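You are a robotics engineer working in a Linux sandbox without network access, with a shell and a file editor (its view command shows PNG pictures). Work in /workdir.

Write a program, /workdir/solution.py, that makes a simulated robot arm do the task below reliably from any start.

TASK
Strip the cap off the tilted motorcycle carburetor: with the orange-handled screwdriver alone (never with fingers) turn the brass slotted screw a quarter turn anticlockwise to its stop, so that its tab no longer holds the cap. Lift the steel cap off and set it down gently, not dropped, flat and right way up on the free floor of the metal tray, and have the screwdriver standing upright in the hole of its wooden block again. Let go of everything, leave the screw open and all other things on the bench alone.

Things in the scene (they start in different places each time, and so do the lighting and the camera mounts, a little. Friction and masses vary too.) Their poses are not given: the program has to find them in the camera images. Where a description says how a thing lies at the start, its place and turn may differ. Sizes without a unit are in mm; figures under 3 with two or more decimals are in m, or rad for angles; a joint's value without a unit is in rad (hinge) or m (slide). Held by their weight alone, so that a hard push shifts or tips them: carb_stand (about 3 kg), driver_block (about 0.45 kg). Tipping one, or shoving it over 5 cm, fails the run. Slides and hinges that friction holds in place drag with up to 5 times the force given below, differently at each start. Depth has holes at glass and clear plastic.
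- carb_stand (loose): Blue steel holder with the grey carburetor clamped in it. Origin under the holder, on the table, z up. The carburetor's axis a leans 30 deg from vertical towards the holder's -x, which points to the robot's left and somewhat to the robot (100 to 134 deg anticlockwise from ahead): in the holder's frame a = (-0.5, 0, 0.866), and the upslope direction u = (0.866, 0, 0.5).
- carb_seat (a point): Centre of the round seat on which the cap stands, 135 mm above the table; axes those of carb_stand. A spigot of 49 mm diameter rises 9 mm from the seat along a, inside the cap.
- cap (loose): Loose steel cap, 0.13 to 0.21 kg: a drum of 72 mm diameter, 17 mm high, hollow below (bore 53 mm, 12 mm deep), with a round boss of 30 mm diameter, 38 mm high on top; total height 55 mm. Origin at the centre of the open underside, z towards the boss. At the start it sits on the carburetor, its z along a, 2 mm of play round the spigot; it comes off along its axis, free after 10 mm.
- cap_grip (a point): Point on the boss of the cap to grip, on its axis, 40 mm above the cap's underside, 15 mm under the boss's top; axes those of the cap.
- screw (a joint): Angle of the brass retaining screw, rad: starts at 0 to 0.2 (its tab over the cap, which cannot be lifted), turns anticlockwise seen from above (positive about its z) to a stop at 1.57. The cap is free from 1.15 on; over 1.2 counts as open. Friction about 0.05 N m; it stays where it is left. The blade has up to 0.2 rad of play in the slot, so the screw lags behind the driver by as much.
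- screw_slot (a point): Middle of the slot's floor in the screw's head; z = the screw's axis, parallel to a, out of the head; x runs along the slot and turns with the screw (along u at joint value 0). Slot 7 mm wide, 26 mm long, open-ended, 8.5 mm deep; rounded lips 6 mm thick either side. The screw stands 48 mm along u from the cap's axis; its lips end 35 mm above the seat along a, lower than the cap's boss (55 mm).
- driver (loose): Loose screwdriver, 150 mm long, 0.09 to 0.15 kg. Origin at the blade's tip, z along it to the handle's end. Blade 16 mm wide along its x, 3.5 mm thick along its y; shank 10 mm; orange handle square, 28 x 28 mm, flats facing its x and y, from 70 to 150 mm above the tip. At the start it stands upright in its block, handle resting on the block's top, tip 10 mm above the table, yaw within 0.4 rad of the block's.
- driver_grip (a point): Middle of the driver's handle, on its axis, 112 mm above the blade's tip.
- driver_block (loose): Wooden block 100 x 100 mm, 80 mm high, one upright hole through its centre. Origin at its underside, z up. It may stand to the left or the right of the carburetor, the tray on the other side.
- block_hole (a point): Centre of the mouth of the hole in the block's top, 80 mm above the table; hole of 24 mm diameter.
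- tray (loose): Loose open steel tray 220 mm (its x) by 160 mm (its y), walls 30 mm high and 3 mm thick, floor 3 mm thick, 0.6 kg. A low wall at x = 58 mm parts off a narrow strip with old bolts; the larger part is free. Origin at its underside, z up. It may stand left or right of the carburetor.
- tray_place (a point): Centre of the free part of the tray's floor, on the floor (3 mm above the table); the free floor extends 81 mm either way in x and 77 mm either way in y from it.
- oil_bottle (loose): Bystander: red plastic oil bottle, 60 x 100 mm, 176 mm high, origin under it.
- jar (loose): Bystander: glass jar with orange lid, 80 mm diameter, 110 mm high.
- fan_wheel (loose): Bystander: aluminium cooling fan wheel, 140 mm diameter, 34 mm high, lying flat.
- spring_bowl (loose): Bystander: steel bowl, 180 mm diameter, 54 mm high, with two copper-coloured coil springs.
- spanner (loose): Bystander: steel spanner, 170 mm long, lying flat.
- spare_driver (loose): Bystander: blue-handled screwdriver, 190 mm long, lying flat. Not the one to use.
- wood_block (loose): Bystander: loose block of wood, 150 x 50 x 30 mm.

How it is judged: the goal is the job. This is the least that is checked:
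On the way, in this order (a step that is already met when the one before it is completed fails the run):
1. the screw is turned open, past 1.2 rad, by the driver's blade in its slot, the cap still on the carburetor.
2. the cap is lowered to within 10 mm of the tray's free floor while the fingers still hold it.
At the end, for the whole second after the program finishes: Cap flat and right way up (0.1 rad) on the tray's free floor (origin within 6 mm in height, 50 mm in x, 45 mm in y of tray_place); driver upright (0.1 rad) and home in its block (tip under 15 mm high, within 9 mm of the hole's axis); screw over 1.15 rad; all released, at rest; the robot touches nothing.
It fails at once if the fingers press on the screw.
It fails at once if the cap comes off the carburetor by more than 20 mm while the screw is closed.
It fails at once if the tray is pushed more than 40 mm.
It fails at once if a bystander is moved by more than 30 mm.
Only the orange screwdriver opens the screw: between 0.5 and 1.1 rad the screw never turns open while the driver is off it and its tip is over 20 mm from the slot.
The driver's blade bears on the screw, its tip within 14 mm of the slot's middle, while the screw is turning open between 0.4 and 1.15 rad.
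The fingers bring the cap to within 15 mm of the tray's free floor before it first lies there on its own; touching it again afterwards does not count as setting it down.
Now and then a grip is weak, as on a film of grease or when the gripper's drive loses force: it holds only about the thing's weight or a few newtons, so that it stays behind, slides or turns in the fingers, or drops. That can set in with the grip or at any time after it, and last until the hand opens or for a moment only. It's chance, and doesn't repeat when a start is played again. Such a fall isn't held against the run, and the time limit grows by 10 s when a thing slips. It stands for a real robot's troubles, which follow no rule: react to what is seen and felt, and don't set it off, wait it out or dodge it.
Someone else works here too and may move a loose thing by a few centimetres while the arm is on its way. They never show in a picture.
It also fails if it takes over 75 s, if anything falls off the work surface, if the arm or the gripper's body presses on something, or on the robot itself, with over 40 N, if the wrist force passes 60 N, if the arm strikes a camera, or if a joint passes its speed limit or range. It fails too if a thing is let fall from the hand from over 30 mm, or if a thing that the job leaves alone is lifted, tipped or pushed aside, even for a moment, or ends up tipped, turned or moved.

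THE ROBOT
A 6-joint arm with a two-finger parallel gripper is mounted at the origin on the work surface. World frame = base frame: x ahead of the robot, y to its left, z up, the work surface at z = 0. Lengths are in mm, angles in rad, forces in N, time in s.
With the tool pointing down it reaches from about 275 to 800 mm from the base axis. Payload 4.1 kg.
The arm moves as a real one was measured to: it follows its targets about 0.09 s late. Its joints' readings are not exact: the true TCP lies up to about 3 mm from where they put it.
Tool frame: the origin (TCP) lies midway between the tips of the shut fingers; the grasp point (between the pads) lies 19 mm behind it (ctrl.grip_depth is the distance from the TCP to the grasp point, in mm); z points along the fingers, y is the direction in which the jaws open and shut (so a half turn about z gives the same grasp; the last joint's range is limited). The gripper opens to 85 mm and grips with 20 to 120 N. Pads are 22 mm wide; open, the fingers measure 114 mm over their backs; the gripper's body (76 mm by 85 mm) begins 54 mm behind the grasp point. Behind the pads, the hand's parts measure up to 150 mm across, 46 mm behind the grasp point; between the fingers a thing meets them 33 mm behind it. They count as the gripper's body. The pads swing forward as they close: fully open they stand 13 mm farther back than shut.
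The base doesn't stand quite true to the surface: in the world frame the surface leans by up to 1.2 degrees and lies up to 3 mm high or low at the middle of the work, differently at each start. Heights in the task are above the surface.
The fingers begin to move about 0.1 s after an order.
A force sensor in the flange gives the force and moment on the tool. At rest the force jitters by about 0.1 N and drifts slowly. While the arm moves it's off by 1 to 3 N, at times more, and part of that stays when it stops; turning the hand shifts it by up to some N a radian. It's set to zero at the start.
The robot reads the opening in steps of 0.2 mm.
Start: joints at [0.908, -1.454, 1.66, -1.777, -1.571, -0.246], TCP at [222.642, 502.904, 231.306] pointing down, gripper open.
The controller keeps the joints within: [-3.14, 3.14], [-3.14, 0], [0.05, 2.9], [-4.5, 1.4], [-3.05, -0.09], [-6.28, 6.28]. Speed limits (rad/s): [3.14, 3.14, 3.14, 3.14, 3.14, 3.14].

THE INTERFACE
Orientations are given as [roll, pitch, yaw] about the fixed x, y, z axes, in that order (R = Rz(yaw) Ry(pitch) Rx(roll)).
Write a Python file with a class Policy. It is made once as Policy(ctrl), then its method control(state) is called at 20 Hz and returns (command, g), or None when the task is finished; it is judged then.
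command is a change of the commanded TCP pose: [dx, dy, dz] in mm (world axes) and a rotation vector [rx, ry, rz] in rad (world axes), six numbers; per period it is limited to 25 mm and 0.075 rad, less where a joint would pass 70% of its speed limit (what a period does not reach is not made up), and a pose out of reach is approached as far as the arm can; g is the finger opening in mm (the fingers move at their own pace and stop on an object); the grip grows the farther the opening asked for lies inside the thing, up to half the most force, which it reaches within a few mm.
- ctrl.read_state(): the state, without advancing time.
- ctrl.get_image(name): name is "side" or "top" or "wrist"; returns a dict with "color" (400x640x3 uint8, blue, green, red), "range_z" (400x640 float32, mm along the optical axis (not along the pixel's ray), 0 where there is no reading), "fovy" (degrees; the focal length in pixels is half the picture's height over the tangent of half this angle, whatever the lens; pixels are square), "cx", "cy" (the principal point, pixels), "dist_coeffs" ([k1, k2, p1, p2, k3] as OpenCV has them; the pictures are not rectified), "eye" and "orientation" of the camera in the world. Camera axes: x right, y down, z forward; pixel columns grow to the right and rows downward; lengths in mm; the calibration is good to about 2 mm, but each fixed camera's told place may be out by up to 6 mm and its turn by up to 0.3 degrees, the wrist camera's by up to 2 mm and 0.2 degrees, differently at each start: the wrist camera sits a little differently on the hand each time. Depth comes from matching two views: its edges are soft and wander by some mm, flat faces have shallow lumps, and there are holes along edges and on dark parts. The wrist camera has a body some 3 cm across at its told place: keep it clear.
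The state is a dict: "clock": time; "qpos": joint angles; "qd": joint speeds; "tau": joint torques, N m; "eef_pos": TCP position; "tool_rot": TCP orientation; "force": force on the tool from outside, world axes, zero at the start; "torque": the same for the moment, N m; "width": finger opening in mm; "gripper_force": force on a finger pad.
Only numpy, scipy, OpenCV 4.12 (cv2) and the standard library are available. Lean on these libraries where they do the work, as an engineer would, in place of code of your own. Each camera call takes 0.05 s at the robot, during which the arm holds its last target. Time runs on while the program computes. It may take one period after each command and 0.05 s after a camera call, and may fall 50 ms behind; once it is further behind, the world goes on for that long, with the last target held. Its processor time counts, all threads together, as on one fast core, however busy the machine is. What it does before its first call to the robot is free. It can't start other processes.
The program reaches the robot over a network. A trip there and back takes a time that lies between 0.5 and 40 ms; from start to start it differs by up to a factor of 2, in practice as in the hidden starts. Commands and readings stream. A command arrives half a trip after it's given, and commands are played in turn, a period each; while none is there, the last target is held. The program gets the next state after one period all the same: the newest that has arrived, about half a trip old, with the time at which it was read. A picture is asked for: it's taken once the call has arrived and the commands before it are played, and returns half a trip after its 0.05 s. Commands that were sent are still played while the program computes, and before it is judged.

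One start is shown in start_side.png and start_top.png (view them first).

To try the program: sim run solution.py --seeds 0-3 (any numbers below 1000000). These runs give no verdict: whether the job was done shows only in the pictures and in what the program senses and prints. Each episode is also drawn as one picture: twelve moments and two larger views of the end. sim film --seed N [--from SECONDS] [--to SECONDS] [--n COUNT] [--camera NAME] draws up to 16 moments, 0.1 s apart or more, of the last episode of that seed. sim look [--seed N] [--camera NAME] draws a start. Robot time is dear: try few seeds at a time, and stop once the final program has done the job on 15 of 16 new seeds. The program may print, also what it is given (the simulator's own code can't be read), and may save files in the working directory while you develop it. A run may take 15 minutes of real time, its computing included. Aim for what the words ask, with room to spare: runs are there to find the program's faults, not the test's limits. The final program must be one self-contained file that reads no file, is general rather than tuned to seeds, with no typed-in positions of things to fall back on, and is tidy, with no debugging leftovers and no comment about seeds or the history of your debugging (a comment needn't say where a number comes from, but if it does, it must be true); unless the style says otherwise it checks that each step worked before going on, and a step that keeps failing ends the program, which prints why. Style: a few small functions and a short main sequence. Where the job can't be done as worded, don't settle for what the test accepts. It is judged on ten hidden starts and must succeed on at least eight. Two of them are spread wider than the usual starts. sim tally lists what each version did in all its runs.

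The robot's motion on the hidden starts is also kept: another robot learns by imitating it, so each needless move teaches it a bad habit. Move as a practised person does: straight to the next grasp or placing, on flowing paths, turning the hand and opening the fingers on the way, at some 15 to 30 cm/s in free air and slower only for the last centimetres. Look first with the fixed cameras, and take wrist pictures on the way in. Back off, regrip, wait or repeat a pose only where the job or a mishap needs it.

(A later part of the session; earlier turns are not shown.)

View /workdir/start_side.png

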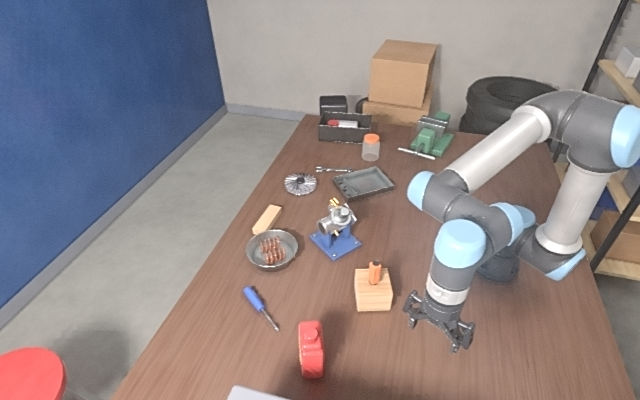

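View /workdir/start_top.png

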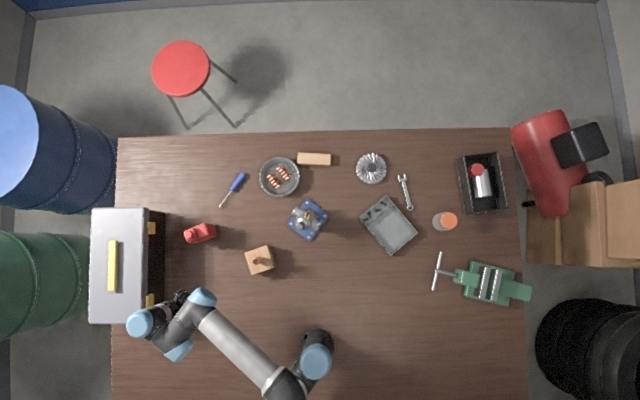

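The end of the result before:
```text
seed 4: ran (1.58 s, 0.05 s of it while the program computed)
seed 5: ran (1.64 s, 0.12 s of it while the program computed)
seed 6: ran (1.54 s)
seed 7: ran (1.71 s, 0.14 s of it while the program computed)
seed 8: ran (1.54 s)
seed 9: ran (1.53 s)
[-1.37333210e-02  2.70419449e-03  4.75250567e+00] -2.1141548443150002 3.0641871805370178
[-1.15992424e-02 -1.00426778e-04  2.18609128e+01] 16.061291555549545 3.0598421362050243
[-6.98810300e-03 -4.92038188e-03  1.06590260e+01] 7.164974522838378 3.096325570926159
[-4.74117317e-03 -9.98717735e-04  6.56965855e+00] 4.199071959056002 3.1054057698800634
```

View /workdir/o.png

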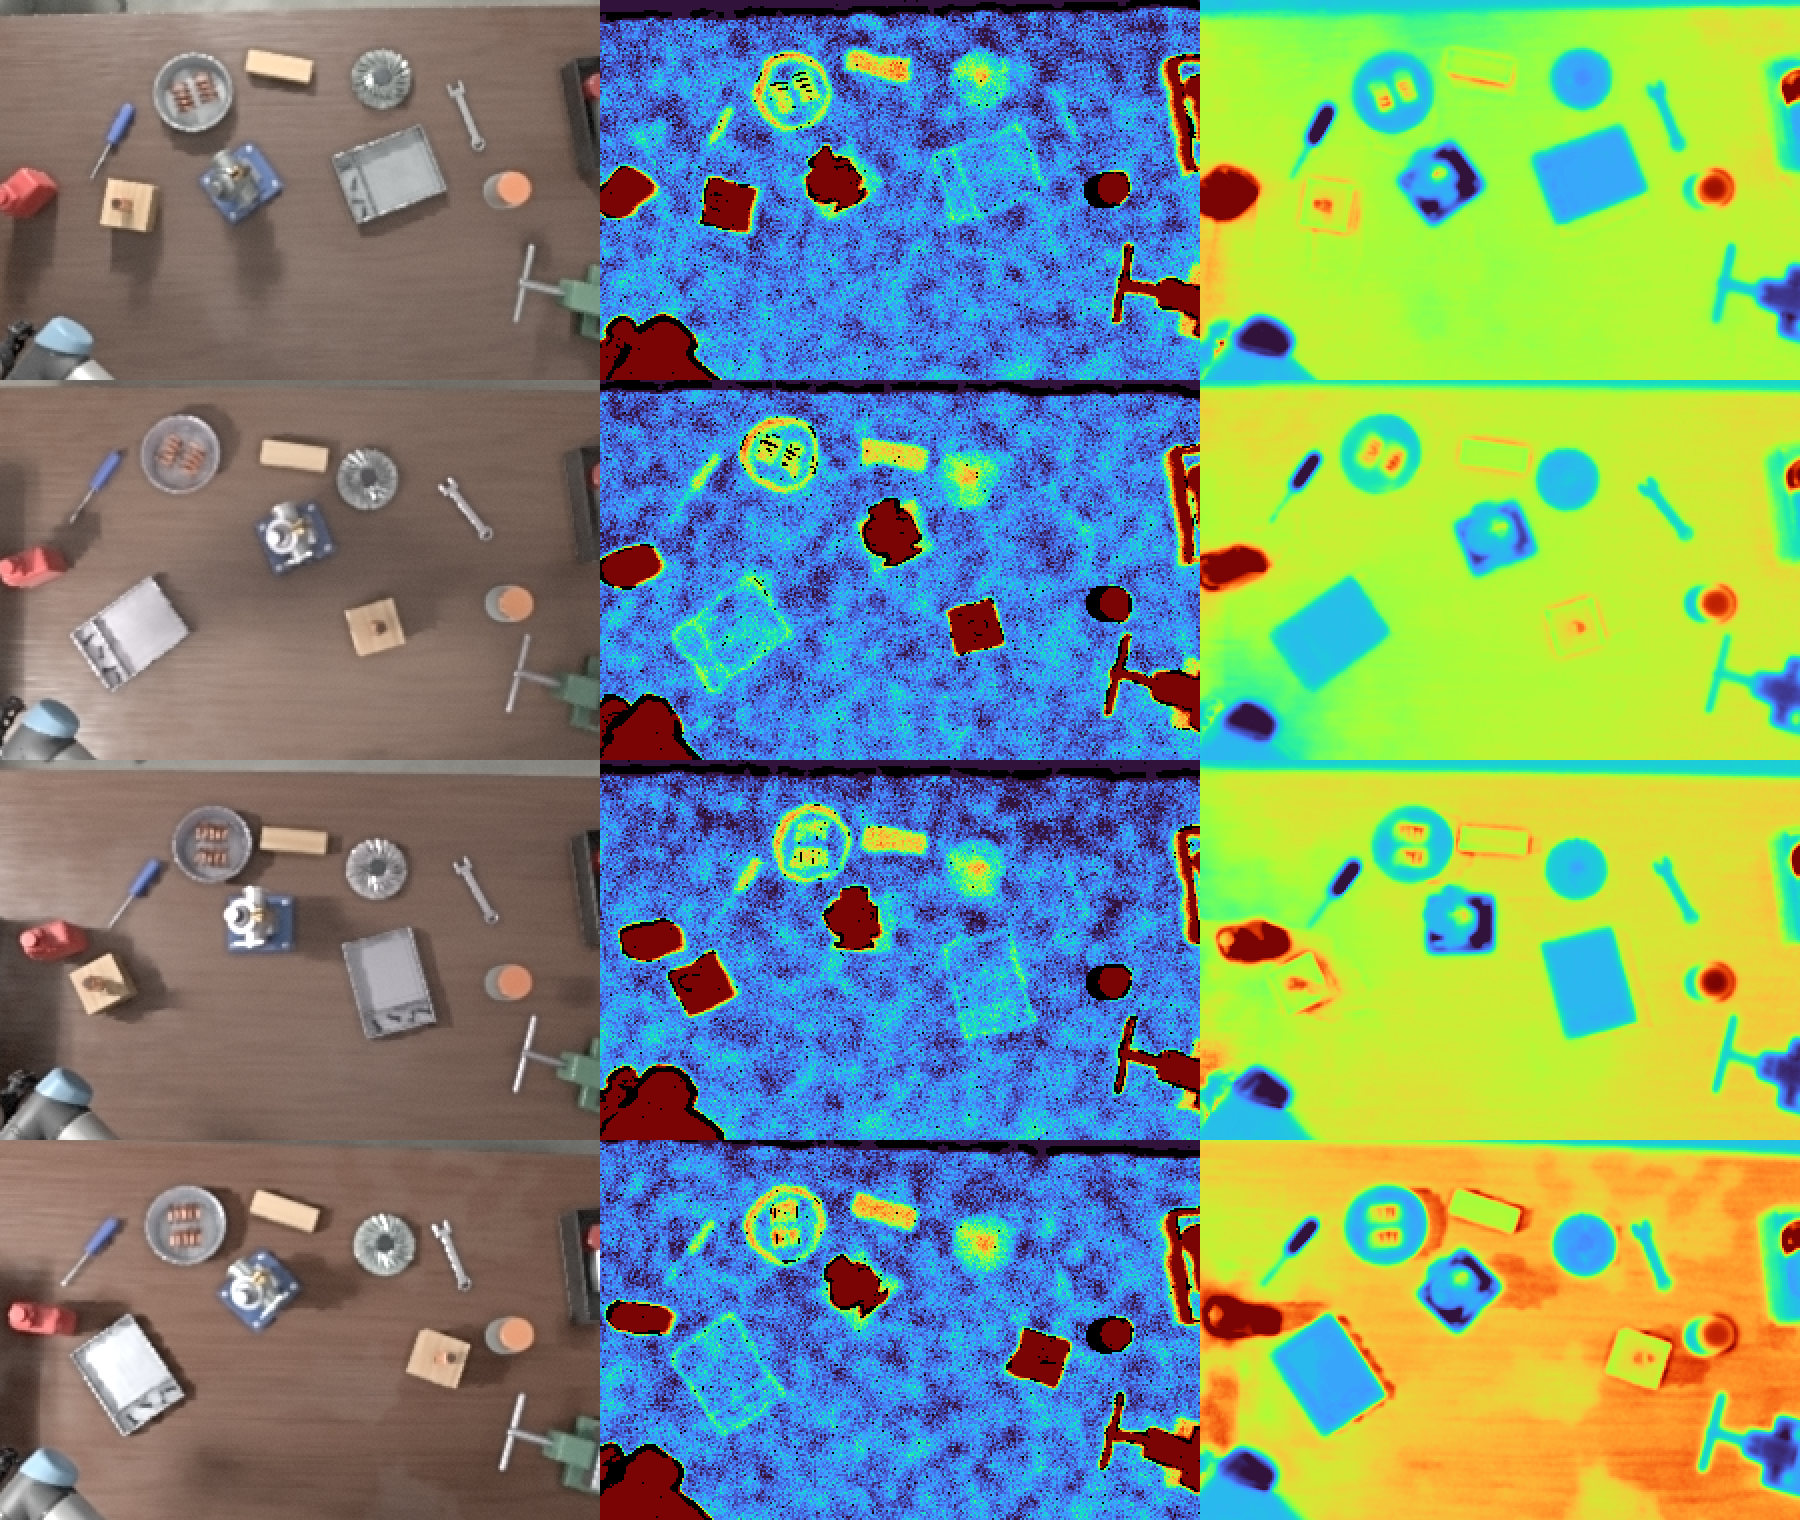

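```bash
cd /workdir; cat > base.py <<'E'
import numpy as np, cv2
from scipy.spatial.transform import Rotation as Rot
_r={}
class View:
    def __init__(s,im):
        s.im=im;s.color=im['color'];s.z=im['range_z'];s.eye=np.array(im['eye'])
        f=200/np.tan(np.radians(im['fovy'])/2);s.K=np.array([[f,0,im['cx']],[0,f,im['cy']],[0,0,1]]);s.D=np.array(im['dist_coeffs'])
        s.R=Rot.from_euler('xyz',im['orientation']).as_matrix()
        if f not in _r:
            g=np.mgrid[:400,:640][::-1].reshape(2,-1).T.astype('f4')
            _r[f]=np.dstack([cv2.undistortPoints(g[:,None],s.K,s.D).reshape(400,640,2),np.ones((400,640),'f4')])
        s.rays=_r[f]
    def cloud(s): return (s.rays*s.z[...,None])@s.R.T+s.eye
    def project(s,P):
        c=(np.asarray(P)-s.eye)@s.R;x=c[...,:2]/c[...,2:];x=x*(1+s.D[0]*(x**2).sum(-1,keepdims=True))
        return x*s.K[0,0]+s.K[:2,2]
def coarse(v):
    P=v.cloud();m=(v.z>0)&(abs(P[...,2])<35)&(abs(P[...,0]-500)<300)&(abs(P[...,1])<500)
    for k in (15,8,6):
        c=np.linalg.lstsq(np.c_[P[m][:,:2],np.ones(m.sum())],P[m][:,2],rcond=None)[0]
        h=P[...,2]-P[...,:2]@c[:2]-c[2]; m&=abs(h)<k
    ok=(v.z>0)&(P[...,0]>200)&(P[...,0]<850)&(abs(P[...,1])<550)
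    n,lab,st,_=cv2.connectedComponentsWithStats((ok&(h>55)).astype('u1'))
    col=v.color.astype('f4');blue=ok&(col[...,0]>1.3*col[...,2])&(h<40);out={};best=0
    for i in range(1,n):
        if st[i,4]<150: continue
        k=lab==i;t=k&(abs(h-80)<10);cen=P[k].mean(0)
        if t.sum()>300 and t.sum()>.55*k.sum():
            r=cv2.minAreaRect(P[t][:,:2].astype('f4'));out['block']=(np.array(r[0]),np.radians(r[2]))
        b=blue&(np.linalg.norm(P[...,:2]-cen[:2],axis=2)<115)
        if b.sum()>best and h[k].max()<230 and h[k].max()>160:
            best=b.sum();r=cv2.minAreaRect(P[b][:,:2].astype('f4'));out['stand']=(np.array(r[0]),np.radians(r[2]),r[1])
    return out
E
cat > t.py <<'E'
from base import *
import pickle
for i in range(8):
    print(coarse(View(pickle.load(open('data/g%d.pkl'%i,'rb'))['top'])))
E
python3 t.py
cat base.py > ex.py; cat >> ex.py <<'E'
import pickle,os
def down(yaw): return Rot.from_euler('xyz',[np.pi,0,yaw]).as_matrix()
class Policy:
    def __init__(s,c):
        s.c=c;s.gen=None;s.log=[];s.pics=[];s.g=85
    def control(s,st):
        s.st=st
        if s.gen is None:
            s.p=st['eef_pos'].copy();s.R=Rot.from_euler('xyz',st['tool_rot']).as_matrix();s.gen=s.main()
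        s.log.append(dict(st,cp=s.p.copy(),cR=s.R.copy()))
        r=next(s.gen,None)
        if r is None: pickle.dump((s.log,s.pics),open('/workdir/data/e%d.pkl'%round(s.key),'wb'));print(s.key)
        return r
    def step(s,p,R):
        d=np.r_[p-s.p,Rot.from_matrix(R@s.R.T).as_rotvec()];s.p,s.R=p,R;return d,s.g
    def pic(s,tag,n='wrist'):
        im=s.c.get_image(n);s.pics.append((tag,im,s.st,s.c.read_state()));return View(im)
    def go(s,p,R,v=200,pic=None):
        p0,R0=s.p,s.R;w=Rot.from_matrix(R@R0.T).as_rotvec();n=int(max(np.linalg.norm(p-p0)/v,np.linalg.norm(w)/.9)*20)+4
        for i in range(1,n+1):
            t=.5-.5*np.cos(np.pi*i/n);yield s.step(p0+(p-p0)*t,Rot.from_rotvec(w*t).as_matrix()@R0)
            if pic and i==n//2: s.pic(pic)
    def wait(s,n):
        for i in range(n): yield s.step(s.p,s.R)
    def main(s):
        v=s.pic('top','top');s.key=v.eye[2];o=coarse(v);print(o)
        b,by=o['block'];c,cy,_=o['stand']
        cy=(cy-2.04+np.pi/4)%(np.pi/2)-np.pi/4+2.04
        by=(by-1.6+np.pi/4)%(np.pi/2)-np.pi/4+1.6
        R=down(by)
        yield from s.go(np.r_[b,290],R);yield from s.wait(5);s.pic('b290')
        yield from s.go(np.r_[b,200],R,pic='bmove');yield from s.wait(5);v=s.pic('b200')
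        P=v.cloud();m=(v.z>0)&(np.linalg.norm(P[...,:2]-b,axis=2)<35)&(P[...,2]>135)&(P[...,2]<175)
        zt=np.percentile(P[m][:,2],80);m&=P[...,2]>zt-10
        r=cv2.minAreaRect(P[m][:,:2].astype('f4'));print(r,zt);b=np.array(r[0]);y=(np.radians(r[2])-by+np.pi/4)%(np.pi/2)-np.pi/4+by
        R=down(y);yield from s.go(np.r_[b,200],R)
        yield from s.go(np.r_[b,114],R,120);yield from s.wait(3);s.pic('pre');s.g=10;yield from s.wait(20);s.pic('grip')
        yield from s.go(np.r_[b,340],R,pic='liftmove');yield from s.wait(5);s.pic('lift');s.pic('side','side')
        d=np.array([np.cos(cy),np.sin(cy),0]);up=np.array([0,0,1.]);a=.5*d+.866025*up;u=-.866025*d+.5*up
        seat=np.r_[c,135];sl=seat+48*u+35*a;Rs=np.c_[-u,np.cross(-a,-u),-a]
        yield from s.go(sl+a*(104+90),Rs);yield from s.wait(5);s.pic('s90')
        yield from s.go(sl+a*(104+45),Rs,100,pic='smove');yield from s.wait(5);s.pic('s45')
        yield from s.go(sl+a*(104+22),Rs);yield from s.wait(5);s.pic('s22')
        Rq=Rot.from_rotvec(-a*np.pi/2).as_matrix()@Rs
        yield from s.go(sl+a*(104+25),Rq);yield from s.wait(5);s.pic('sq')
E
sim run ex.py --seeds 0-1
```

```text
{'stand': (array([550.38616943,  79.78422546]), np.float64(1.2636454361605698), (108.5340347290039, 155.75950622558594))}
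{'stand': (array([550.94042969,  58.89719391]), np.float64(0.6446098860543004), (104.3302001953125, 169.48782348632812)), 'block': (array([ 429.80722046, -235.18266296]), np.float64(1.4237581430055506))}
{'stand': (array([583.73114014, -50.21733856]), np.float64(0.3460291143868758), (9.519553184509277, 116.07408142089844)), 'block': (array([ 418.61816406, -214.04231262]), np.float64(0.27257713415167284))}
{'stand': (array([609.98577881,  91.7518158 ]), np.float64(1.0991747325077832), (105.18573760986328, 159.18544006347656)), 'block': (array([ 502.6946106 , -276.46630859]), np.float64(1.0888108413886581))}
{'stand': (array([582.67913818,  45.73768616]), np.float64(0.7286060534144267), (95.92195129394531, 153.33619689941406)), 'block': (array([456.23657227, 411.02981567]), np.float64(0.4843663847102829))}
{'stand': (array([511.91165161, -33.73826599]), np.float64(0.806562837212526), (99.1636962890625, 154.9921875)), 'block': (array([415.72790527, 310.03634644]), np.float64(1.4493366068532711))}
{'stand': (array([623.58013916,  32.73152161]), np.float64(0.960377567553633), (103.83189392089844, 147.70506286621094)), 'block': (array([ 479.27493286, -364.71179199]), np.float64(1.2406189464274178))}
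{'stand': (array([583.07672119,  17.25557709]), np.float64(1.049887410476605), (98.76119232177734, 157.98715209960938)), 'block': (array([ 511.1836853 , -337.13381958]), np.float64(0.8872398403270594))}
seed 0: ran (17.66 s, 0.09 s of it while the program computed)
  peaks (forces smoothed over 0.04 s; joint_speed as a share of its limit): {'wrist_N': 4.25, 'joint_speed': 0.41}
  printed:
    {'stand': (array([550.94042969,  58.89719391]), np.float64(0.6446098860543004), (104.3302001953125, 169.48782348632812)), 'block': (array([ 429.80722046, -235.18266296]), np.float64(1.4237581430055506))}
    ((425.185302734375, -241.7867431640625), (28.103174209594727, 27.912647247314453), 63.05775451660156) 165.2357565432593
    1520.706816197778
seed 1: stopped at 0.08 s: the program stopped with an error, or used up its computing time (0.08 s)
  peaks (forces smoothed over 0.04 s; joint_speed as a share of its limit): {'wrist_N': 0.01, 'joint_speed': 0.0}
  printed:
    Traceback (most recent call last):
      File "/workdir/ex.py", line 44, in control
        r=next(s.gen,None)
      File "/workdir/ex.py", line 60, in main
        b,by=o['block'];c,cy,_=o['stand']
             ~^^^^^^^^^
    KeyError: 'block'
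    {'stand': (array([550.38616943,  79.78422546]), np.float64(1.2636454361605698), (108.5340347290039, 155.75950622558594))}
seed 0 drawn, picture: /workdir/pics/film_10_0.png
2 run
```

```bash
cd /workdir; cat > show.py <<'E'
import pickle,sys,cv2,numpy as np
log,pics=pickle.load(open(sys.argv[1],'rb'))
ims=[]
for tag,im,a,b in pics:
    if tag in('top','side'):continue
    c=im['color'].copy();cv2.putText(c,tag,(5,20),0,.7,(0,255,0),2);ims.append(c)
while len(ims)%3: ims.append(ims[0]*0)
cv2.imwrite('o.png',np.vstack([np.hstack(ims[i:i+3]) for i in range(0,len(ims),3)]))
E
python3 show.py data/e1521.pkl
```

View /workdir/o.png

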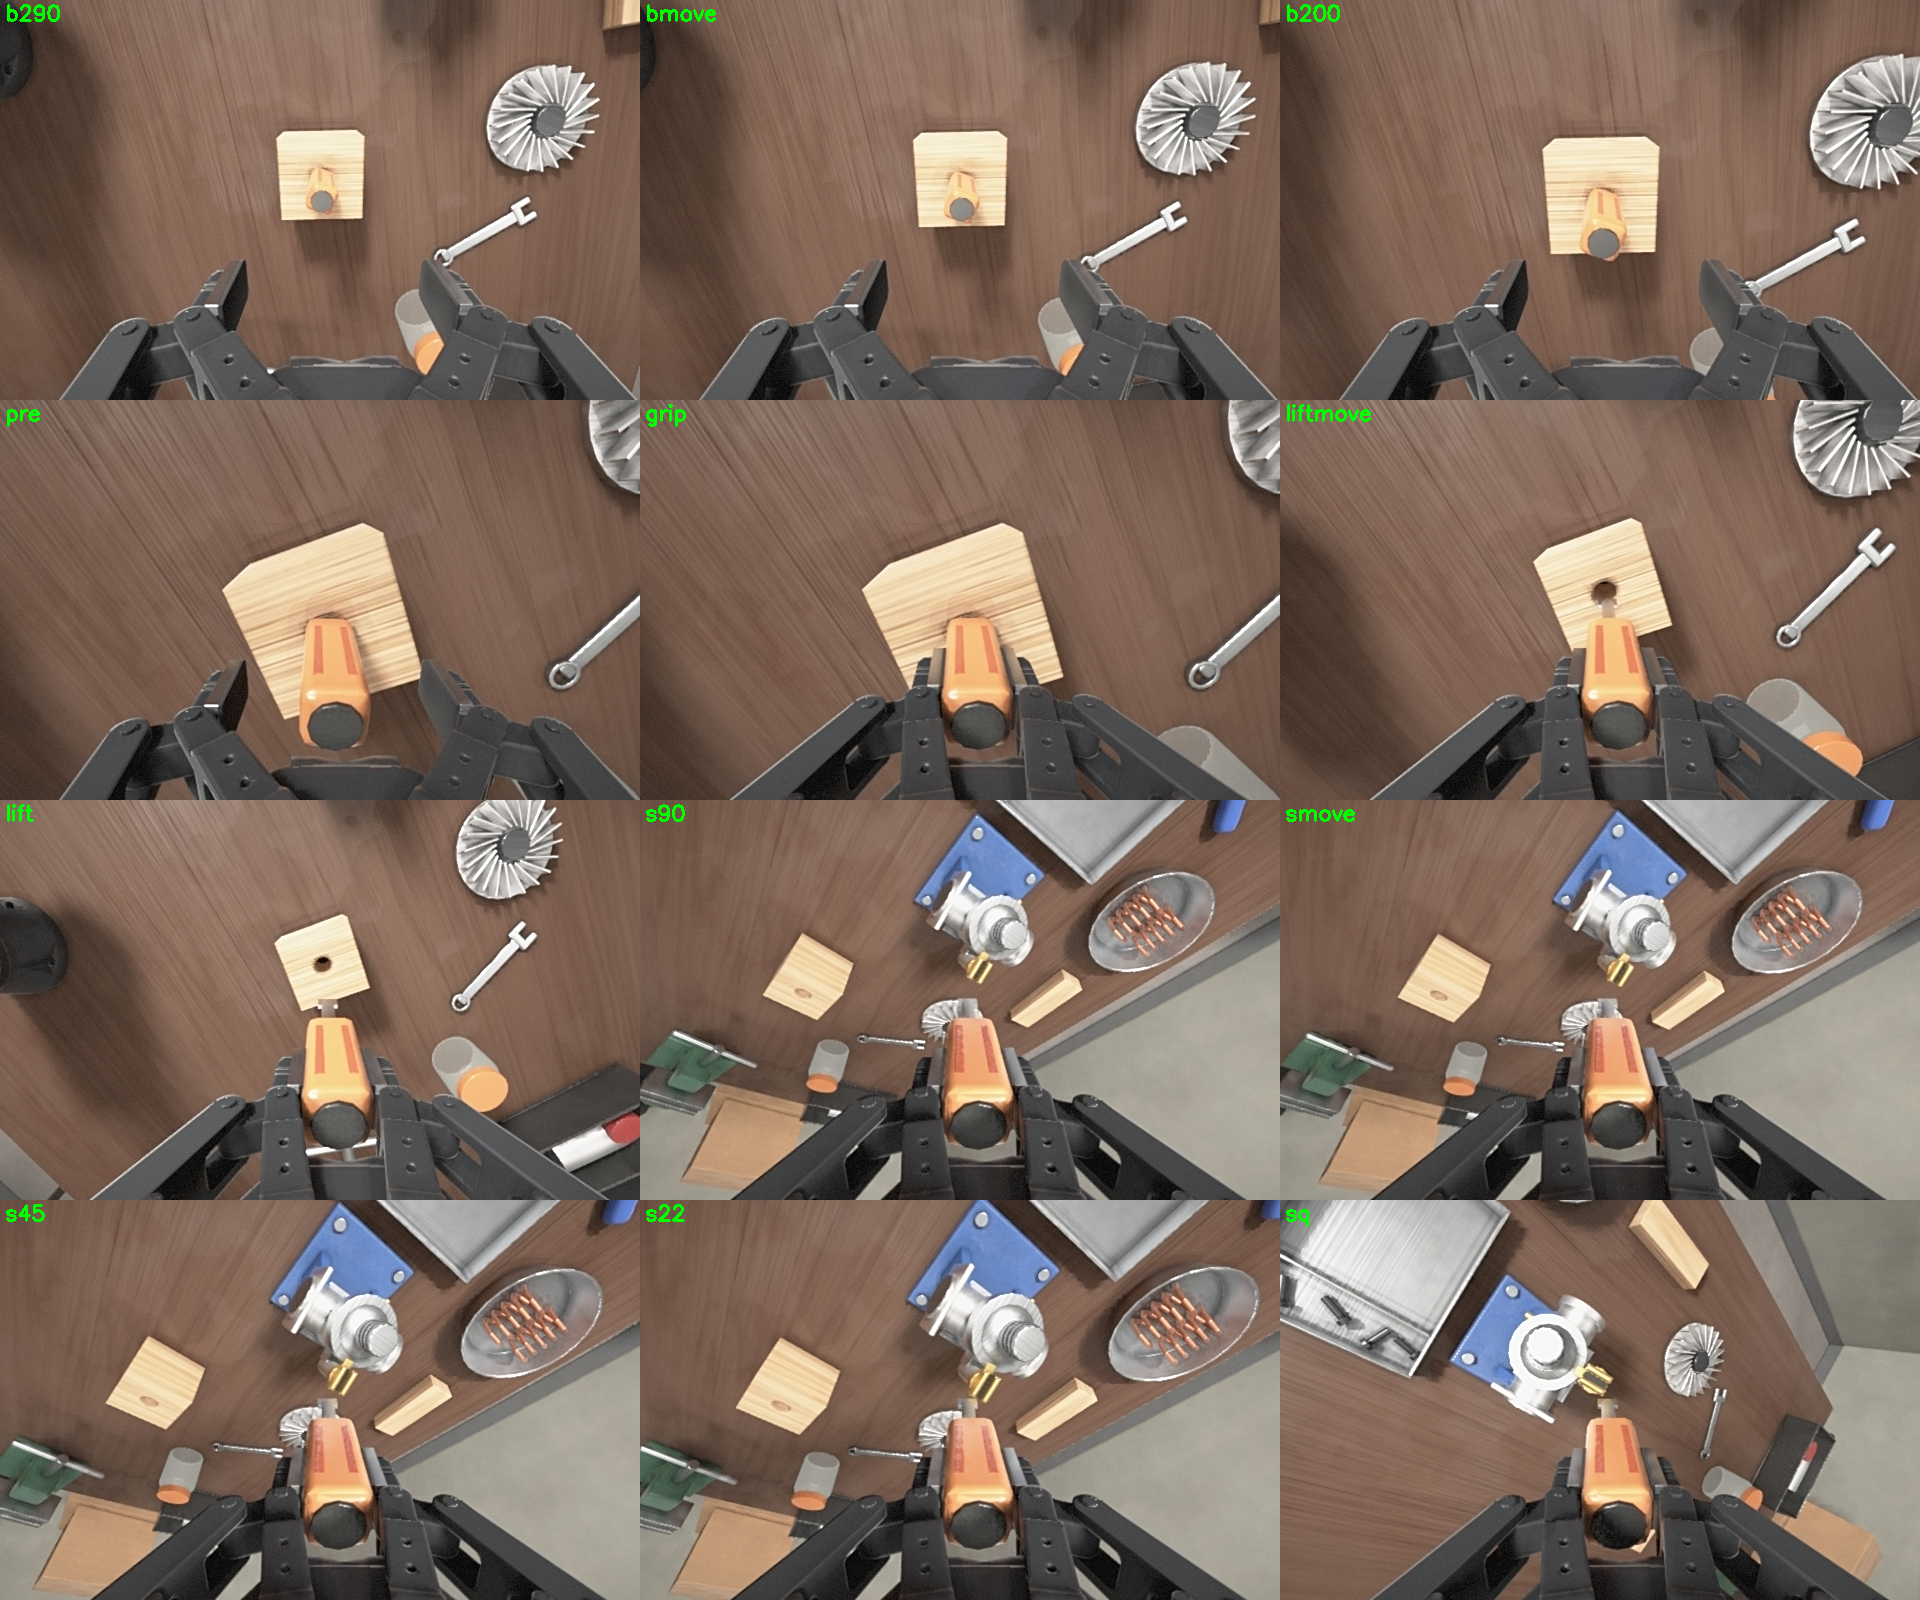

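```bash
cd /workdir; cat > z.py <<'E'
from base import *
import pickle
log,pics=pickle.load(open('data/e1521.pkl','rb'));D={p[0]:p for p in pics}
def crop(t,x0,y0,lo,hi,w=150,h=150,k=3):
    im=D[t][1];z=im['range_z'];c=cv2.applyColorMap(np.clip((z-lo)/(hi-lo)*255,0,255).astype('u1'),cv2.COLORMAP_TURBO);c[z==0]=0
    return np.hstack([cv2.resize(x[y0:y0+h,x0:x0+w],None,fx=k,fy=k,interpolation=cv2.INTER_CUBIC if x is not c else 0) for x in(im['color'],c)])
cv2.imwrite('o.png',np.vstack([np.hstack([crop('b200',250,120,170,300),crop('lift',255,170,130,300)]),np.hstack([crop('s90',260,70,280,400),crop('s45',270,80,230,350)]),np.hstack([crop('s22',270,80,210,330),crop('sq',220,90,210,330)])]))
for t,im,a,b in pics:
    if t in('top','side'):continue
    v=View(im)
    o=[]
    for st in(a,b):
        R=Rot.from_euler('xyz',st['tool_rot']).as_matrix();o.append((R.T@(v.eye-st['eef_pos'])).round(1))
    print(t,o,round(b['clock']-a['clock'],3),b['width'],b['force'].round(1),b['torque'].round(3),b['gripper_force'])
E
python3 z.py
```

View /workdir/o.png

```text
b290 [array([  78.8,   -6.4, -142.5]), array([  78.8,   -6.4, -142.5])] 0.083 85.0 [-1.6  0.8 -0.8] [0.025 0.037 0.005] 0.0
bmove [array([  78.8,   -6.4, -136.5]), array([  78.8,   -6.3, -151.7])] 0.083 85.0 [-1.8 -0.1 -3.2] [0.011 0.052 0.016] 0.0
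b200 [array([  78.8,   -6.4, -142.5]), array([  78.8,   -6.4, -142.5])] 0.083 85.0 [-1.5  0.5 -0.1] [0.025 0.037 0.001] 0.0
pre [array([  78.8,   -6.4, -142.4]), array([  78.8,   -6.4, -142.5])] 0.083 85.0 [0.1 0.7 0.1] [ 0.014 -0.008 -0.003] 0.0
grip [array([  78.8,   -6.4, -142.5]), array([  78.8,   -6.4, -142.5])] 0.083 27.37 [0.1 0.1 1.8] [0.008 0.028 0.011] 59.285935163497925
liftmove [array([  78.8,   -6.4, -151.3]), array([  78.8,   -6.5, -129.8])] 0.083 27.37 [-1.1 -0.1  2.8] [ 0.001  0.025 -0.009] 59.15336787700653
lift [array([  78.8,   -6.4, -142.5]), array([  78.8,   -6.4, -142.5])] 0.083 27.37 [-0.1 -0.3 -1.2] [-0.016 -0.012  0.006] 59.13138806819916
s90 [array([  78.8,   -6.4, -142.5]), array([  78.8,   -6.4, -142.5])] 0.083 27.37 [-5.6 -2.1 -4.4] [ 0.788  0.762 -0.09 ] 58.99876534938812
smove [array([  78.8,   -6.4, -139.1]), array([  78.7,   -6.4, -147.7])] 0.083 27.37 [-4.7 -3.3 -5.1] [ 0.759  0.748 -0.074] 59.0083247423172
s45 [array([  78.8,   -6.4, -142.5]), array([  78.8,   -6.4, -142.5])] 0.083 27.37 [-5.7 -3.  -4.2] [ 0.767  0.773 -0.103] 59.006343483924866
s22 [array([  78.8,   -6.4, -142.5]), array([  78.8,   -6.4, -142.5])] 0.083 27.37 [-5.7 -1.7 -3.5] [ 0.79   0.772 -0.101] 59.00702118873596
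sq [array([  78.8,   -6.4, -142.5]), array([  78.8,   -6.4, -142.5])] 0.083 27.37 [ 2.5 -1.1 -2.3] [0.758 0.542 0.017] 59.12600576877594
```

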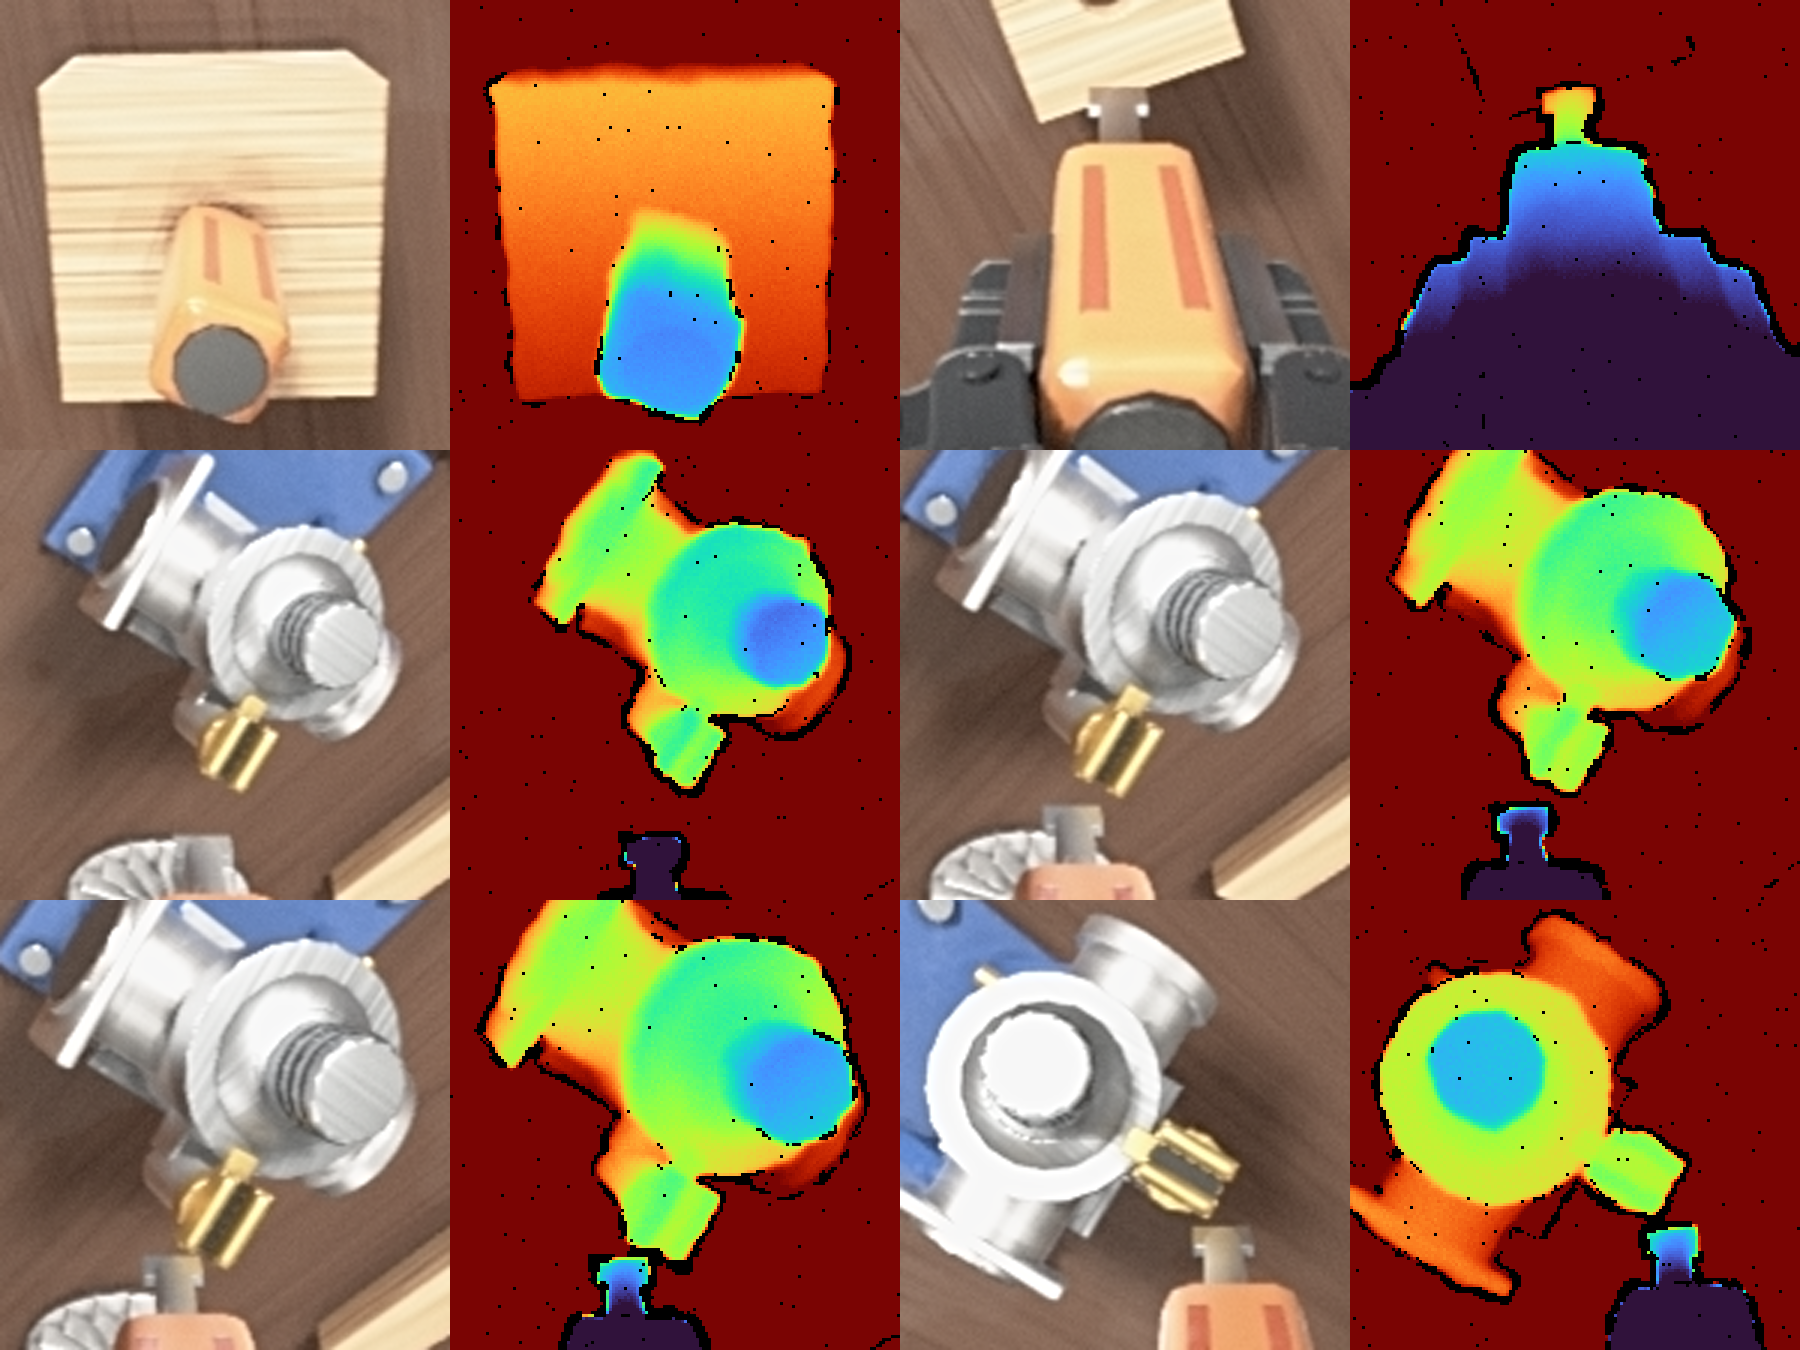

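```bash
cd /workdir; cat > z.py <<'E'
from base import *
import pickle
np.set_printoptions(precision=3,suppress=True,linewidth=160)
log,pics=pickle.load(open('data/e1521.pkl','rb'));D={p[0]:p for p in pics}
def plane(P,m):
    for k in (15,6,3):
        c=np.linalg.lstsq(np.c_[P[m][:,:2],np.ones(m.sum())],P[m][:,2],rcond=None)[0]
        h=P[...,2]-P[...,:2]@c[:2]-c[2]; m=m&(abs(h)<k)
    return c,h
for t,im,a,b in pics:
    v=View(im);P=v.cloud();m=(v.z>0)&(abs(P[...,2])<25)&(np.linalg.norm(P[...,:2]-[480,-100],axis=2)<300)
    c,h=plane(P,m)
    s=''
    if t in('b290','bmove','b200','pre','lift','liftmove'):
        k=(np.linalg.norm(P[...,:2]-[425,-241],axis=2)<45)&(v.z>0)
        bt=k&(abs(h-80)<8);s='block top %.1f'%np.median(P[bt][:,2])
        kk=(np.linalg.norm(P[...,:2]-[425,-241],axis=2)<90)&(v.z>0)&(abs(P[...,2]-np.median(P[bt][:,2]))<2.5);s+=str(np.round(cv2.minAreaRect(P[kk][:,:2].astype('f4'))[0],1))+str(np.round(cv2.minAreaRect(P[kk][:,:2].astype('f4'))[1],1))
        k=(np.linalg.norm(P[...,:2]-[425,-241],axis=2)<8)&(h>150)&(h<170)
        if k.any(): s+=' handle %.1f'%np.median(P[k][:,2])
    print(t,c*[100,100,1],round(c@[425,-241,1],1),s)
# in-hand profile
img=np.zeros((900,1500,3),'u1')+40
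_,im,a,b=D['s45'];v=View(im);R=Rot.from_euler('xyz',b['tool_rot']).as_matrix();T=(v.cloud()-b['eef_pos'])@R
m=(v.z>0)&(T[...,2]<120)&(abs(T[...,1])<3)
for p,c in zip(T[m],v.color[m]): cv2.circle(img,(int(250+p[0]*4),int(350+p[2]*4)),1,(0,255,255),-1)
m=(v.z>0)&(T[...,2]<120)&(abs(T[...,1])<50)
for p,c in zip(T[m],v.color[m]): cv2.circle(img,(int(650+p[1]*4),int(350+p[2]*4)),1,tuple(int(x)+30 for x in c),-1)
for z in range(-80,121,20): cv2.line(img,(0,350+z*4),(850,350+z*4),(90,90,90));cv2.putText(img,str(z),(0,350+z*4),0,.4,(255,255,255))
for x in range(-40,41,10): cv2.line(img,(250+x*4,0),(250+x*4,900),(90,90,90))
cv2.line(img,(650,0),(650,900),(90,90,90))
# carb
for t in('s90','smove','s45','s22','sq'):
    v=View(D[t][1]);P=v.cloud();c=v.color.astype('f4')
    m=(v.z>0)&(np.linalg.norm(P-[560,60,170],axis=2)<90);br=m&(c[...,1]-c[...,0]>50)&(P[...,2]>175)&(P[...,2]<205)
    yaw=np.radians(100)
    for it in range(3):
        a=np.array([.5*np.cos(yaw),.5*np.sin(yaw),.866]);q=P[m&(P[...,2]<205)];q=q[np.linalg.norm(q-np.median(P[br],0),axis=1)>25];h=q@a;top=q[h>np.percentile(h,97)-4];B=top.mean(0);S=P[br].mean(0);yaw=np.arctan2(*(B-S)[1::-1])
    print(t,B,S,np.degrees(yaw))
u=np.array([-.866*np.cos(yaw),-.866*np.sin(yaw),.5]);F=np.c_[u,np.cross(a,u),a];Q=(P-B)@F+[0,0,55]
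for p,c in zip(Q[m],v.color[m]):
    cv2.circle(img,(int(1150+p[0]*4),int(250-p[1]*4)),2,tuple(int(x) for x in c),-1)
    if abs(p[1])<3:cv2.circle(img,(int(1150+p[0]*4),int(800-p[2]*4)),1,(0,255,255),-1)
    if abs(p[0]-48)<5:cv2.circle(img,(int(1420+p[1]*4),int(800-p[2]*4)),1,(255,255,0),-1)
for z in (0,17,26.5,35,55): cv2.line(img,(900,int(800-z*4)),(1500,int(800-z*4)),(90,90,90))
cv2.imwrite('o.png',img)
# force model
Rs=np.array([Rot.from_euler('xyz',l['tool_rot']).as_matrix() for l in log]);F=np.array([l['force'] for l in log]);M=np.array([l['torque'] for l in log])
for i in range(0,len(log),8): print(round(log[i]['clock'],2),log[i]['eef_pos'].round(0),(Rs[i].T@[0,0,-1]).round(2),round(log[i]['tool_rot'][2],2),(Rs[i].T@F[i]).round(1),(Rs[i].T@M[i]),log[i]['width'],(log[i]['cp']-log[i]['eef_pos']).round(1))
E
python3 z.py
```

View /workdir/o.png

```text
top [ 0.136  1.609 -0.364] -3.7 
b290 [-0.038  0.964  6.159] 3.7 block top 83.7[ 424.6 -240.7][98.7 97.6] handle 165.7
bmove [-0.053  0.975  6.085] 3.5 block top 83.6[ 424.8 -241.3][100.6  98.6] handle 165.4
b200 [-0.024  0.96   5.799] 3.4 block top 83.5[ 425. -241.][100.3  98.4] handle 165.4
pre [-0.055  1.047  5.778] 3.0 block top 83.1[ 419.4 -244. ][108.2 108.4] handle 165.0
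grip [-0.053  1.059  5.763] 3.0 
liftmove [-0.047  1.048  6.122] 3.4 block top 83.4[ 423.7 -244.5][107.7  99.4] handle 158.2
lift [-0.046  1.048  6.547] 3.8 block top 83.7[ 425.1 -240.1][98.5 97.1]
side [0.07  1.89  2.291] -2.0 
s90 [-0.144  0.92   8.067] 5.2 
smove [-0.165  0.928  8.02 ] 5.1 
s45 [-0.117  0.907  7.873] 5.2 
s22 [-0.117  0.928  7.828] 5.1 
sq [-0.292  1.352  8.143] 3.6 
s90 [568.17  114.325 188.292] [567.211  61.098 190.263] 88.96762995408751
smove [568.328 113.791 188.516] [566.868  61.804 190.562] 88.39148588574919
s45 [568.595 114.077 188.312] [567.026  61.699 191.013] 88.28341576600155
s22 [568.504 113.867 188.489] [566.835  61.98  190.86 ] 88.15808417351239
sq [568.944 113.805 188.72 ] [568.14   60.575 191.7  ] 89.13502016172835
0.0 [223. 503. 231.] [0. 0. 1.] 1.15 [0. 0. 0.] [-0.001  0.    -0.001] 85.34 [0. 0. 0.]
0.56 [225. 493. 232.] [0. 0. 1.] 1.16 [ 0.4 -1.2  0.6] [ 0.037  0.034 -0.011] 85.0 [ 2.4 -8.4  0.7]
0.96 [237. 450. 235.] [0. 0. 1.] 1.17 [ 0.1 -0.9  0.5] [0.033 0.054 0.003] 85.0 [  4.9 -17.7   1.4]
1.36 [258. 376. 241.] [0. 0. 1.] 1.2 [ 1.3 -1.4  0.9] [ 0.025  0.027 -0.005] 85.0 [  6.9 -25.2   1.9]
1.76 [286. 278. 249.] [-0.  0.  1.] 1.24 [ 0.8 -1.2  1.3] [0.037 0.039 0.01 ] 85.0 [  8.3 -30.3   2.3]
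2.16 [317. 166. 258.] [-0. -0.  1.] 1.28 [ 0.5 -1.5  0.8] [0.023 0.022 0.002] 85.0 [  8.8 -32.4   2.5]
2.56 [350.  51. 267.] [-0. -0.  1.] 1.32 [ 0.3 -1.1 -0.2] [ 0.025 -0.002  0.004] 85.0 [  8.5 -31.4   2.4]
2.96 [380. -56. 276.] [ 0. -0.  1.] 1.36 [ 0.2 -1.7 -0.2] [ 0.044 -0.012  0.004] 85.0 [  7.5 -27.3   2.1]
3.36 [ 404. -144.  283.] [-0.  0.  1.] 1.39 [-1.1 -2.   0.6] [ 0.051 -0.055 -0.015] 85.0 [  5.6 -20.4   1.6]
3.76 [ 422. -206.  288.] [-0.  0.  1.] 1.41 [ 0.1 -1.6  0.1] [ 0.035 -0.02   0.002] 85.0 [  3.2 -11.6   0.9]
4.16 [ 429. -234.  290.] [ 0. -0.  1.] 1.42 [-0.3 -1.5  0.1] [0.036 0.001 0.009] 85.0 [ 0.5 -1.7  0.1]
4.64 [ 430. -235.  288.] [ 0. -0.  1.] 1.42 [-0.  -1.6 -0.5] [ 0.057 -0.012 -0.016] 85.0 [-0.1  0.1 -9.8]
5.12 [ 430. -235.  222.] [-0. -0.  1.] 1.42 [-0.4 -2.8  1.2] [ 0.054 -0.009 -0.009] 85.0 [ -0.1   0.  -16.9]
5.61 [ 430. -235.  200.] [-0. -0.  1.] 1.42 [ 0.4 -1.6  0.1] [0.049 0.007 0.004] 85.0 [-0.1 -0.2 -0. ]
6.01 [ 427. -240.  200.] [-0.  0.  1.] 1.21 [ 1.1 -0.8  0.3] [0.024 0.017 0.011] 85.0 [-1.2 -1.7  0. ]
6.41 [ 425. -242.  191.] [ 0. -0.  1.] 1.1 [ 0.   0.1 -0.6] [-0.02  -0.004 -0.014] 85.0 [ -0.1   0.1 -12.2]
6.81 [ 425. -242.  137.] [-0.  0.  1.] 1.1 [-0.2  0.   0.5] [0.019 0.003 0.003] 85.0 [ -0.   -0.  -13.2]
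7.29 [ 425. -242.  114.] [-0.  0.  1.] 1.1 [ 0.7 -0.6  0.1] [0.006 0.024 0.006] 85.0 [ 0. -0.  0.]
7.69 [ 425. -242.  114.] [-0. -0.  1.] 1.1 [ 0.8  0.  -0. ] [0.004 0.011 0.004] 40.800000000000004 [-0. -0. -0.]
8.09 [ 425. -242.  114.] [ 0. -0.  1.] 1.1 [ 0.6 -0.2 -1.9] [0.023 0.001 0.006] 27.37 [-0.1  0.1 -0.2]
8.57 [ 425. -242.  121.] [-0.  0.  1.] 1.1 [-0.   0.   3.1] [-0.006 -0.009  0.021] 27.37 [ 0.2 -0.2 13.4]
8.97 [ 425. -242.  197.] [-0.  0.  1.] 1.1 [-0.8  0.9  1.2] [-0.048 -0.002  0.007] 27.37 [-0.   0.  30.2]
9.46 [ 425. -242.  299.] [ 0. -0.  1.] 1.1 [-0.4  0.4  0.7] [-0.032 -0.016  0.002] 27.37 [-0.1  0.1 21. ]
9.86 [ 425. -242.  340.] [ 0. -0.  1.] 1.1 [-0.1 -0.1  1.4] [-0.     0.006 -0.003] 27.37 [-0.   0.   0.1]
10.43 [ 427. -234.  340.] [ 0.01 -0.01  1.  ] 1.13 [-0.3  0.4  1.5] [-0.031 -0.061 -0.01 ] 27.37 [ 2.6 11.4  0.8]
10.82 [ 442. -170.  343.] [ 0.1  -0.05  0.99] 1.32 [-1.7 -1.2  2.3] [ 0.115  0.134 -0.004] 27.37 [ 6.  26.5  1.4]
11.22 [466. -66. 348.] [ 0.25 -0.07  0.96] 1.63 [ 0.7 -2.8  2.5] [ 0.21   0.512 -0.008] 27.37 [ 7.1 31.5  1.7]
11.62 [490.  40. 353.] [ 0.4  -0.05  0.91] 1.96 [ 1.5 -5.2  2.5] [0.218 0.893 0.006] 27.37 [ 5.5 24.4  1.3]
12.03 [505. 107. 357.] [ 0.49 -0.01  0.87] 2.18 [ 2.7 -5.8  3.9] [ 0.137  1.084 -0.007] 27.37 [1.9 8.  0.6]
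12.51 [507. 117. 357.] [0.5  0.   0.87] 2.22 [ 3.5 -5.4  3. ] [0.157 1.083 0.015] 27.37 [ 0.3 -0.4 -0.5]
12.99 [515. 106. 334.] [ 0.5  -0.    0.87] 2.22 [ 2.4 -5.8  2.3] [0.151 1.06  0.011] 27.37 [ 3.2 -4.5 -9.6]
13.39 [521.  99. 318.] [0.5  0.   0.87] 2.22 [ 2.7 -5.9  3. ] [0.198 1.076 0.009] 27.37 [ 0.1 -0.   0.2]
13.88 [527.  90. 299.] [0.5  0.   0.87] 2.22 [ 3.5 -5.3  2.9] [0.162 1.083 0.009] 27.37 [ 0.4 -0.4 -0.5]
14.36 [527.  90. 298.] [ 0.5  -0.01  0.87] 2.19 [ 3.2 -5.6  2.8] [ 0.189  1.087 -0.001] 27.37 [ 0.  -0.   0.3]
14.76 [527.  90. 299.] [ 0.48 -0.14  0.87] 1.88 [ 1.9 -4.6  3.3] [0.411 1.02  0.017] 27.37 [-0.   0.1  0.4]
15.16 [527.  91. 300.] [ 0.36 -0.35  0.87] 1.37 [ 0.7 -3.4  3.3] [0.755 0.709 0.001] 27.37 [-0.   0.1  0.4]
15.56 [527.  91. 300.] [ 0.16 -0.47  0.87] 0.92 [0.1 0.4 3.7] [ 0.892  0.322 -0.008] 27.37 [-0.   0.   0.3]
15.96 [527.  91. 301.] [ 0.02 -0.5   0.87] 0.67 [1.6 0.6 3. ] [0.955 0.083 0.01 ] 27.37 [ 0.  -0.   0.2]
```

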